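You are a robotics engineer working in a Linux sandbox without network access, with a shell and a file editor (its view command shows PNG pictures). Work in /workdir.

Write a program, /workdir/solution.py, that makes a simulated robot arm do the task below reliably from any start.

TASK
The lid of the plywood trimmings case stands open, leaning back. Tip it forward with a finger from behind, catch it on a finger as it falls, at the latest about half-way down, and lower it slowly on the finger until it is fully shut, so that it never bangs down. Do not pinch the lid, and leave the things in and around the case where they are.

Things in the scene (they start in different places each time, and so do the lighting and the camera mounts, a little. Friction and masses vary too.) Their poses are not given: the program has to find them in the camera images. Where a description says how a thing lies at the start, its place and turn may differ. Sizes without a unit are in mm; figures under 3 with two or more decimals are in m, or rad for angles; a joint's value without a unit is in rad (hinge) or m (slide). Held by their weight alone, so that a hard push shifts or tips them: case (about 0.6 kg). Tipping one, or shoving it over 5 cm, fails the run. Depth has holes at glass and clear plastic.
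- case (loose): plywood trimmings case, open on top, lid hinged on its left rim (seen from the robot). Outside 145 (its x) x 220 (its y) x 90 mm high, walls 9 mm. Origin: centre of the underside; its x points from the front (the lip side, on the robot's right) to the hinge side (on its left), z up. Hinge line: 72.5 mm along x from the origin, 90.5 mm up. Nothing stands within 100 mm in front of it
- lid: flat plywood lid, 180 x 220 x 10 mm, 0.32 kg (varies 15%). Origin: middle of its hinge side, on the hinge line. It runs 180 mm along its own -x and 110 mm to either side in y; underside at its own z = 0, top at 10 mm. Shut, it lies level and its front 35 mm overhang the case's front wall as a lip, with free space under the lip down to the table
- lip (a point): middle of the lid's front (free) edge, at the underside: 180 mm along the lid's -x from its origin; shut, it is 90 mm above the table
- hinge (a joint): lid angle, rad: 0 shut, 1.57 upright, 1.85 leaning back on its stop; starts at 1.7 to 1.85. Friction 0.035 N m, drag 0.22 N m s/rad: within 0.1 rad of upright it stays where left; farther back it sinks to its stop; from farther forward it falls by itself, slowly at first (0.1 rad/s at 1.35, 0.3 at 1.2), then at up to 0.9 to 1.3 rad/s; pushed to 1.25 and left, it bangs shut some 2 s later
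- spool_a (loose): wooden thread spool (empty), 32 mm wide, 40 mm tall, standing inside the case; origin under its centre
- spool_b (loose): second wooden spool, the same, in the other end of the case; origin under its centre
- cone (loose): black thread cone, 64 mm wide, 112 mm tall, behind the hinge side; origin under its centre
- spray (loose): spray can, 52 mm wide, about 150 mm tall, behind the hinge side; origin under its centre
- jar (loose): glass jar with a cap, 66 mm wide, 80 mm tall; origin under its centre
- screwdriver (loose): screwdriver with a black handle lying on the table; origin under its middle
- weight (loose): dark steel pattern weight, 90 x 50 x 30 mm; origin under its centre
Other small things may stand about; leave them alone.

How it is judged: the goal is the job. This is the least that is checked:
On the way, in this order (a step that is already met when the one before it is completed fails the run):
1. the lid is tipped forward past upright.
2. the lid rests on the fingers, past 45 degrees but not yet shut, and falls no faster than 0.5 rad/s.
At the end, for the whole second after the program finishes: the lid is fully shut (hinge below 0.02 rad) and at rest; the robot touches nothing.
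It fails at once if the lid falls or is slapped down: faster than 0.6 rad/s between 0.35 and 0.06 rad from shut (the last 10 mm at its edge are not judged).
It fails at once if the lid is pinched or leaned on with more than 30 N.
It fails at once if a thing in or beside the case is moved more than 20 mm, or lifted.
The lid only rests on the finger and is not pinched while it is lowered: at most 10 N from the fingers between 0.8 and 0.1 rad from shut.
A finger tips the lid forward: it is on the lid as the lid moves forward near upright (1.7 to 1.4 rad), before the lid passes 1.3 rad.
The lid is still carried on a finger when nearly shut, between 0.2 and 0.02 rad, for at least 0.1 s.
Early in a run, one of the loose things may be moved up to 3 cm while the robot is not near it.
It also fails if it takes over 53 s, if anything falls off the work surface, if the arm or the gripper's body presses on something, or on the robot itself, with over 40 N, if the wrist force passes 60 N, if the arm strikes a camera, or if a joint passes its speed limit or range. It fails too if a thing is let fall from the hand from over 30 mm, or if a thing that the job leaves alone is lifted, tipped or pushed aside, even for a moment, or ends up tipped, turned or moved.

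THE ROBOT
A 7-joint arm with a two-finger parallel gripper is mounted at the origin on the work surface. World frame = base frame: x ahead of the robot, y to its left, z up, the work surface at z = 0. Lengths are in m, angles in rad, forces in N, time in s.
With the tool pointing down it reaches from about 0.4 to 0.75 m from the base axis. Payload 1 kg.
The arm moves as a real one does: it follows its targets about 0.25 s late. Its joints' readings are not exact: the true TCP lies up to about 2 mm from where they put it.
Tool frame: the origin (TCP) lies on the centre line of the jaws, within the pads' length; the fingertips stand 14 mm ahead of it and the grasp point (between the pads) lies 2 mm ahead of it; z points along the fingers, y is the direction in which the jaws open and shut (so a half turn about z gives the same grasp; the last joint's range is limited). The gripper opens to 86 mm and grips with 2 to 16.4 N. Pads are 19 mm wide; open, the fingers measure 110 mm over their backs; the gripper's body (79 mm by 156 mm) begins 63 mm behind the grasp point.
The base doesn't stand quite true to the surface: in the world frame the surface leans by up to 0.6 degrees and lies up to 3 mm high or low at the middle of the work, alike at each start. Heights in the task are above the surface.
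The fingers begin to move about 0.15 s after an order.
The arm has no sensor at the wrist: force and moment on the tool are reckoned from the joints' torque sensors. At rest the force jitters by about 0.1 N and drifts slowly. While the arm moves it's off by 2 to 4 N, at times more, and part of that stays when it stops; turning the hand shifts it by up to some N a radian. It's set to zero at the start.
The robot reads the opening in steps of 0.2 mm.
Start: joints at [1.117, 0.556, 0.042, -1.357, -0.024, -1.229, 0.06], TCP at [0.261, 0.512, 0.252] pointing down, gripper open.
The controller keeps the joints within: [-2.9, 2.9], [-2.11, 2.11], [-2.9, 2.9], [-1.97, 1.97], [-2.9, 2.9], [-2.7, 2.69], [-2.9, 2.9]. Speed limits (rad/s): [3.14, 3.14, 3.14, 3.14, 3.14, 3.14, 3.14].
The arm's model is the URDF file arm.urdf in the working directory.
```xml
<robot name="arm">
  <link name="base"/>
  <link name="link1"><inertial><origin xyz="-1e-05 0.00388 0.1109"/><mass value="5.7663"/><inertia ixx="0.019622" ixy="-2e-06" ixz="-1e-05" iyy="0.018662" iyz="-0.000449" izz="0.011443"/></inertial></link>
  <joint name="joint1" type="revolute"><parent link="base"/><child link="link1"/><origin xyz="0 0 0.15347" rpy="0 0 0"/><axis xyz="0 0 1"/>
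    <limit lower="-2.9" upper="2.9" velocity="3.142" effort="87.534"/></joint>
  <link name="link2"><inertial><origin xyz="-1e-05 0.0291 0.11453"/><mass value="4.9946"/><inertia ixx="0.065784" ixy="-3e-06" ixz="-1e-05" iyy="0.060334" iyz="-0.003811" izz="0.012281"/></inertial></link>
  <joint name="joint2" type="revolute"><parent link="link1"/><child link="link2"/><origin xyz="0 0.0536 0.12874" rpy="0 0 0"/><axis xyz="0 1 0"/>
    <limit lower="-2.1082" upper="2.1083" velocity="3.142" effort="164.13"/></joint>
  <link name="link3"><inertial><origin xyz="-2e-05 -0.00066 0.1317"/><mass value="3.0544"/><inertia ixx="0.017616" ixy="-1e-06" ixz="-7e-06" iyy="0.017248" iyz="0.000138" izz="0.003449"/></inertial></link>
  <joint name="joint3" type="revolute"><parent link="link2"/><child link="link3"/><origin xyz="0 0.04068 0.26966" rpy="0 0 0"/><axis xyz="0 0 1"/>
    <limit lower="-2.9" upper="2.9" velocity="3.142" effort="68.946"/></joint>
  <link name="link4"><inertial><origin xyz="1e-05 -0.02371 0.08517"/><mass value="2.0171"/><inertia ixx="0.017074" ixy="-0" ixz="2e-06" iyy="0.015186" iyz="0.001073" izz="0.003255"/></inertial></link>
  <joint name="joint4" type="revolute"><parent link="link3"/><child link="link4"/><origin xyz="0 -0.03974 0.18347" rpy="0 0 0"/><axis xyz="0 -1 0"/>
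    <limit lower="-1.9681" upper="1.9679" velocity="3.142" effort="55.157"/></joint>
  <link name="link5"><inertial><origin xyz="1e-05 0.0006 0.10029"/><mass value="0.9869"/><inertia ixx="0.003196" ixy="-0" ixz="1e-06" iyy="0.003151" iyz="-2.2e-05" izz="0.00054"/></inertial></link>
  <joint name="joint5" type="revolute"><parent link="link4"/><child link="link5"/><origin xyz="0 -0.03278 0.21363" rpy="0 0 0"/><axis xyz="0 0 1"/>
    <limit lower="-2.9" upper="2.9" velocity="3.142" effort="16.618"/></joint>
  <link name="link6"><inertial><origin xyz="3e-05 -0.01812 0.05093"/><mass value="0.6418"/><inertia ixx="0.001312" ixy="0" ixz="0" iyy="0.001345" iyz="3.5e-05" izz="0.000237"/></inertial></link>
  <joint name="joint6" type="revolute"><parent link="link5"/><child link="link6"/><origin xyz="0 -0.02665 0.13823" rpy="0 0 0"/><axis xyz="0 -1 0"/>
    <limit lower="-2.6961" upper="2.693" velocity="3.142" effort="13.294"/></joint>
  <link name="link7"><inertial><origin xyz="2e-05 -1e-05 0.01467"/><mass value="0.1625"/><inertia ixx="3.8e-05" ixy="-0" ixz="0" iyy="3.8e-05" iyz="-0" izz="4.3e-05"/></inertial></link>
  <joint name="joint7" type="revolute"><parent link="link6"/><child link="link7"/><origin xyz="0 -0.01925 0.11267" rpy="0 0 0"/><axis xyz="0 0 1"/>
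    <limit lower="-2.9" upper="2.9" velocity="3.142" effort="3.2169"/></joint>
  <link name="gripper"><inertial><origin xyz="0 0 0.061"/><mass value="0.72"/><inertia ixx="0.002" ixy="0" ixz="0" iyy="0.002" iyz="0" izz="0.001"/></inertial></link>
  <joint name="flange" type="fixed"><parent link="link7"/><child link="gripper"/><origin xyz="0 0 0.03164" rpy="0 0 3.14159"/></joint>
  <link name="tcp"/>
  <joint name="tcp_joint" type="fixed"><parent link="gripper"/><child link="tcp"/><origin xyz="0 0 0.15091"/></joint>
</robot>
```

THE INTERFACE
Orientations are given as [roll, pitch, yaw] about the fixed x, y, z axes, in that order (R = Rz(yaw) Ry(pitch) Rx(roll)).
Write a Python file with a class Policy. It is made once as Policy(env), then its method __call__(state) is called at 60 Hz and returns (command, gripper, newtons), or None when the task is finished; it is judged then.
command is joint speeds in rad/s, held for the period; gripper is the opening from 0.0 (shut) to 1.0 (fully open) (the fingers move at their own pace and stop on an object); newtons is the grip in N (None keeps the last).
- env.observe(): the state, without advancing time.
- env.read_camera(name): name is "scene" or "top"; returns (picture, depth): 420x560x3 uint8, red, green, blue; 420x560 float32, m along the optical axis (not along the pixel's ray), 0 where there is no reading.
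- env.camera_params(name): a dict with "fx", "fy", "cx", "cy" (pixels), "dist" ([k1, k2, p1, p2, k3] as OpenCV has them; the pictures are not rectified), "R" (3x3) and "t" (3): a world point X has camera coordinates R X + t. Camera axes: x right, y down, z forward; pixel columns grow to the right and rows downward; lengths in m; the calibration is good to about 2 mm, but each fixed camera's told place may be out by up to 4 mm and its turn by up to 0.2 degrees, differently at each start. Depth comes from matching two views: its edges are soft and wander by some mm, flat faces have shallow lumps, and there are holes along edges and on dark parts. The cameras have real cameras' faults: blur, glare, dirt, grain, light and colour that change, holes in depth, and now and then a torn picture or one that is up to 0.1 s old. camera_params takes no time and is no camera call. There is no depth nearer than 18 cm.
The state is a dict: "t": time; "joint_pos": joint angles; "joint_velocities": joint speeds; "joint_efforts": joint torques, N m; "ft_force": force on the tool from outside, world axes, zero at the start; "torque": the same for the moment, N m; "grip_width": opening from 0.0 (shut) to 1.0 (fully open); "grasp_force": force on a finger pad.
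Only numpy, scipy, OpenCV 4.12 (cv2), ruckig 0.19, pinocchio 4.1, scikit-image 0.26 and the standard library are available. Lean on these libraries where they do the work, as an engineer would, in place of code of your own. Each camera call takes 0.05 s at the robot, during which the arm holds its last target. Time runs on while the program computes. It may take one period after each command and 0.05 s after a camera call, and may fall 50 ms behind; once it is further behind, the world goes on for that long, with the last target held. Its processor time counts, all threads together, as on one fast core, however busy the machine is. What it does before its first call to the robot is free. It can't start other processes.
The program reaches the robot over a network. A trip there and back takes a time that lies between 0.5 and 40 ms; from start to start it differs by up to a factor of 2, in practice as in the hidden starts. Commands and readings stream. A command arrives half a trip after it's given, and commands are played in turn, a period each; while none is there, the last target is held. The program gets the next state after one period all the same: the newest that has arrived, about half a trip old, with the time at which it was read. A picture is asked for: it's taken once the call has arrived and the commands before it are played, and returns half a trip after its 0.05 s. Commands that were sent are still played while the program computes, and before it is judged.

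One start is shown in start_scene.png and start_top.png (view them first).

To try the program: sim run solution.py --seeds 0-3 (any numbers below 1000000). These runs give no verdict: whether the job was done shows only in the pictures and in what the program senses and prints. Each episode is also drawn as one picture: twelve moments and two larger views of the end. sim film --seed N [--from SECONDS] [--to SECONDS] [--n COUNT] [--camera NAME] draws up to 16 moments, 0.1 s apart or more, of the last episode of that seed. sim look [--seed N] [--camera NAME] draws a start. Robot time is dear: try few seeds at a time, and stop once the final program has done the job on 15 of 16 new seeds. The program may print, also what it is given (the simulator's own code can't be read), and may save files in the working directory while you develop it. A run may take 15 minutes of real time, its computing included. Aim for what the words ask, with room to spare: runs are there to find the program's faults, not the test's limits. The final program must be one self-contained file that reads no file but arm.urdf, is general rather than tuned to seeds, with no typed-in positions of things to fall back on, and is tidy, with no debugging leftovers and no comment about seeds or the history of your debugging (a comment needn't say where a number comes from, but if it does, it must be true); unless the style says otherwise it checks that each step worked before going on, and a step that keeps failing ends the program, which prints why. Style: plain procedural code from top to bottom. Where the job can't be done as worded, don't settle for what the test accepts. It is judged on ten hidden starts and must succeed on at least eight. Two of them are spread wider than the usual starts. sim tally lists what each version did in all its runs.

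View /workdir/start_scene.png

View /workdir/start_top.png

```bash
cd /workdir; ls -la; cat arm.urdf | head -50; sim --help; sim run --help; nproc; python -c "import matplotlib; print(matplotlib.__version__)"
```

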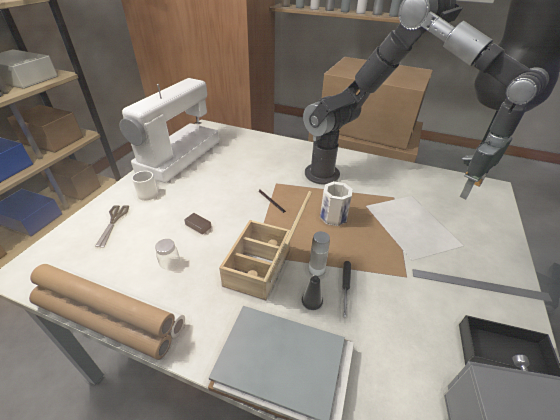

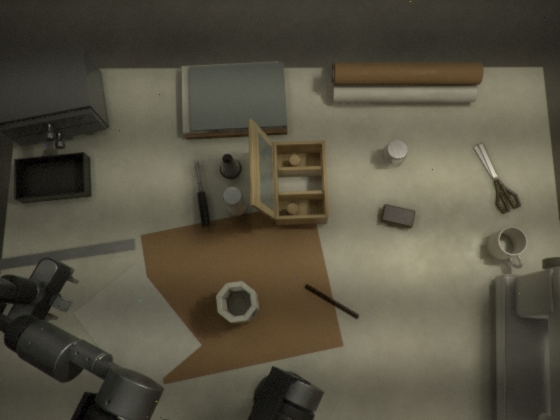

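```text
total 636
drwxr-xr-x  3 agent agent   4096 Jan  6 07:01 .
drwxr-xr-x 23 root  root    4096 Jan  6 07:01 ..
-rw-r--r--  1 agent agent   3485 Jan  1  1970 arm.urdf
drwxr-xr-x  2 agent agent   4096 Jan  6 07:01 pics
-rw-r--r--  1 agent agent 357477 Jan  1  1970 start_scene.png
-rw-r--r--  1 agent agent 272535 Jan  1  1970 start_top.png
<robot name="arm">
  <link name="base"/>
  <link name="link1"><inertial><origin xyz="-1e-05 0.00388 0.1109"/><mass value="5.7663"/><inertia ixx="0.019622" ixy="-2e-06" ixz="-1e-05" iyy="0.018662" iyz="-0.000449" izz="0.011443"/></inertial></link>
  <joint name="joint1" type="revolute"><parent link="base"/><child link="link1"/><origin xyz="0 0 0.15347" rpy="0 0 0"/><axis xyz="0 0 1"/>
    <limit lower="-2.9" upper="2.9" velocity="3.142" effort="87.534"/></joint>
  <link name="link2"><inertial><origin xyz="-1e-05 0.0291 0.11453"/><mass value="4.9946"/><inertia ixx="0.065784" ixy="-3e-06" ixz="-1e-05" iyy="0.060334" iyz="-0.003811" izz="0.012281"/></inertial></link>
  <joint name="joint2" type="revolute"><parent link="link1"/><child link="link2"/><origin xyz="0 0.0536 0.12874" rpy="0 0 0"/><axis xyz="0 1 0"/>
    <limit lower="-2.1082" upper="2.1083" velocity="3.142" effort="164.13"/></joint>
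  <link name="link3"><inertial><origin xyz="-2e-05 -0.00066 0.1317"/><mass value="3.0544"/><inertia ixx="0.017616" ixy="-1e-06" ixz="-7e-06" iyy="0.017248" iyz="0.000138" izz="0.003449"/></inertial></link>
  <joint name="joint3" type="revolute"><parent link="link2"/><child link="link3"/><origin xyz="0 0.04068 0.26966" rpy="0 0 0"/><axis xyz="0 0 1"/>
    <limit lower="-2.9" upper="2.9" velocity="3.142" effort="68.946"/></joint>
  <link name="link4"><inertial><origin xyz="1e-05 -0.02371 0.08517"/><mass value="2.0171"/><inertia ixx="0.017074" ixy="-0" ixz="2e-06" iyy="0.015186" iyz="0.001073" izz="0.003255"/></inertial></link>
  <joint name="joint4" type="revolute"><parent link="link3"/><child link="link4"/><origin xyz="0 -0.03974 0.18347" rpy="0 0 0"/><axis xyz="0 -1 0"/>
    <limit lower="-1.9681" upper="1.9679" velocity="3.142" effort="55.157"/></joint>
  <link name="link5"><inertial><origin xyz="1e-05 0.0006 0.10029"/><mass value="0.9869"/><inertia ixx="0.003196" ixy="-0" ixz="1e-06" iyy="0.003151" iyz="-2.2e-05" izz="0.00054"/></inertial></link>
  <joint name="joint5" type="revolute"><parent link="link4"/><child link="link5"/><origin xyz="0 -0.03278 0.21363" rpy="0 0 0"/><axis xyz="0 0 1"/>
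    <limit lower="-2.9" upper="2.9" velocity="3.142" effort="16.618"/></joint>
  <link name="link6"><inertial><origin xyz="3e-05 -0.01812 0.05093"/><mass value="0.6418"/><inertia ixx="0.001312" ixy="0" ixz="0" iyy="0.001345" iyz="3.5e-05" izz="0.000237"/></inertial></link>
  <joint name="joint6" type="revolute"><parent link="link5"/><child link="link6"/><origin xyz="0 -0.02665 0.13823" rpy="0 0 0"/><axis xyz="0 -1 0"/>
    <limit lower="-2.6961" upper="2.693" velocity="3.142" effort="13.294"/></joint>
  <link name="link7"><inertial><origin xyz="2e-05 -1e-05 0.01467"/><mass value="0.1625"/><inertia ixx="3.8e-05" ixy="-0" ixz="0" iyy="3.8e-05" iyz="-0" izz="4.3e-05"/></inertial></link>
  <joint name="joint7" type="revolute"><parent link="link6"/><child link="link7"/><origin xyz="0 -0.01925 0.11267" rpy="0 0 0"/><axis xyz="0 0 1"/>
    <limit lower="-2.9" upper="2.9" velocity="3.142" effort="3.2169"/></joint>
  <link name="gripper"><inertial><origin xyz="0 0 0.061"/><mass value="0.72"/><inertia ixx="0.002" ixy="0" ixz="0" iyy="0.002" iyz="0" izz="0.001"/></inertial></link>
  <joint name="flange" type="fixed"><parent link="link7"/><child link="gripper"/><origin xyz="0 0 0.03164" rpy="0 0 3.14159"/></joint>
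  <link name="tcp"/>
  <joint name="tcp_joint" type="fixed"><parent link="gripper"/><child link="tcp"/><origin xyz="0 0 0.15091"/></joint>
</robot>usage: sim [-h] {run,look,film,tally} ...

positional arguments:
  {run,look,film,tally}

options:
  -h, --help            show this help message and exit
usage: sim run [-h] [--seeds SEEDS] [--film] program

positional arguments:
  program

options:
  -h, --help     show this help message and exit
  --seeds SEEDS
  --film
4
Traceback (most recent call last):
  File "<string>", line 1, in <module>
    import matplotlib; print(matplotlib.__version__)
    ^^^^^^^^^^^^^^^^^
ModuleNotFoundError: No module named 'matplotlib'
```

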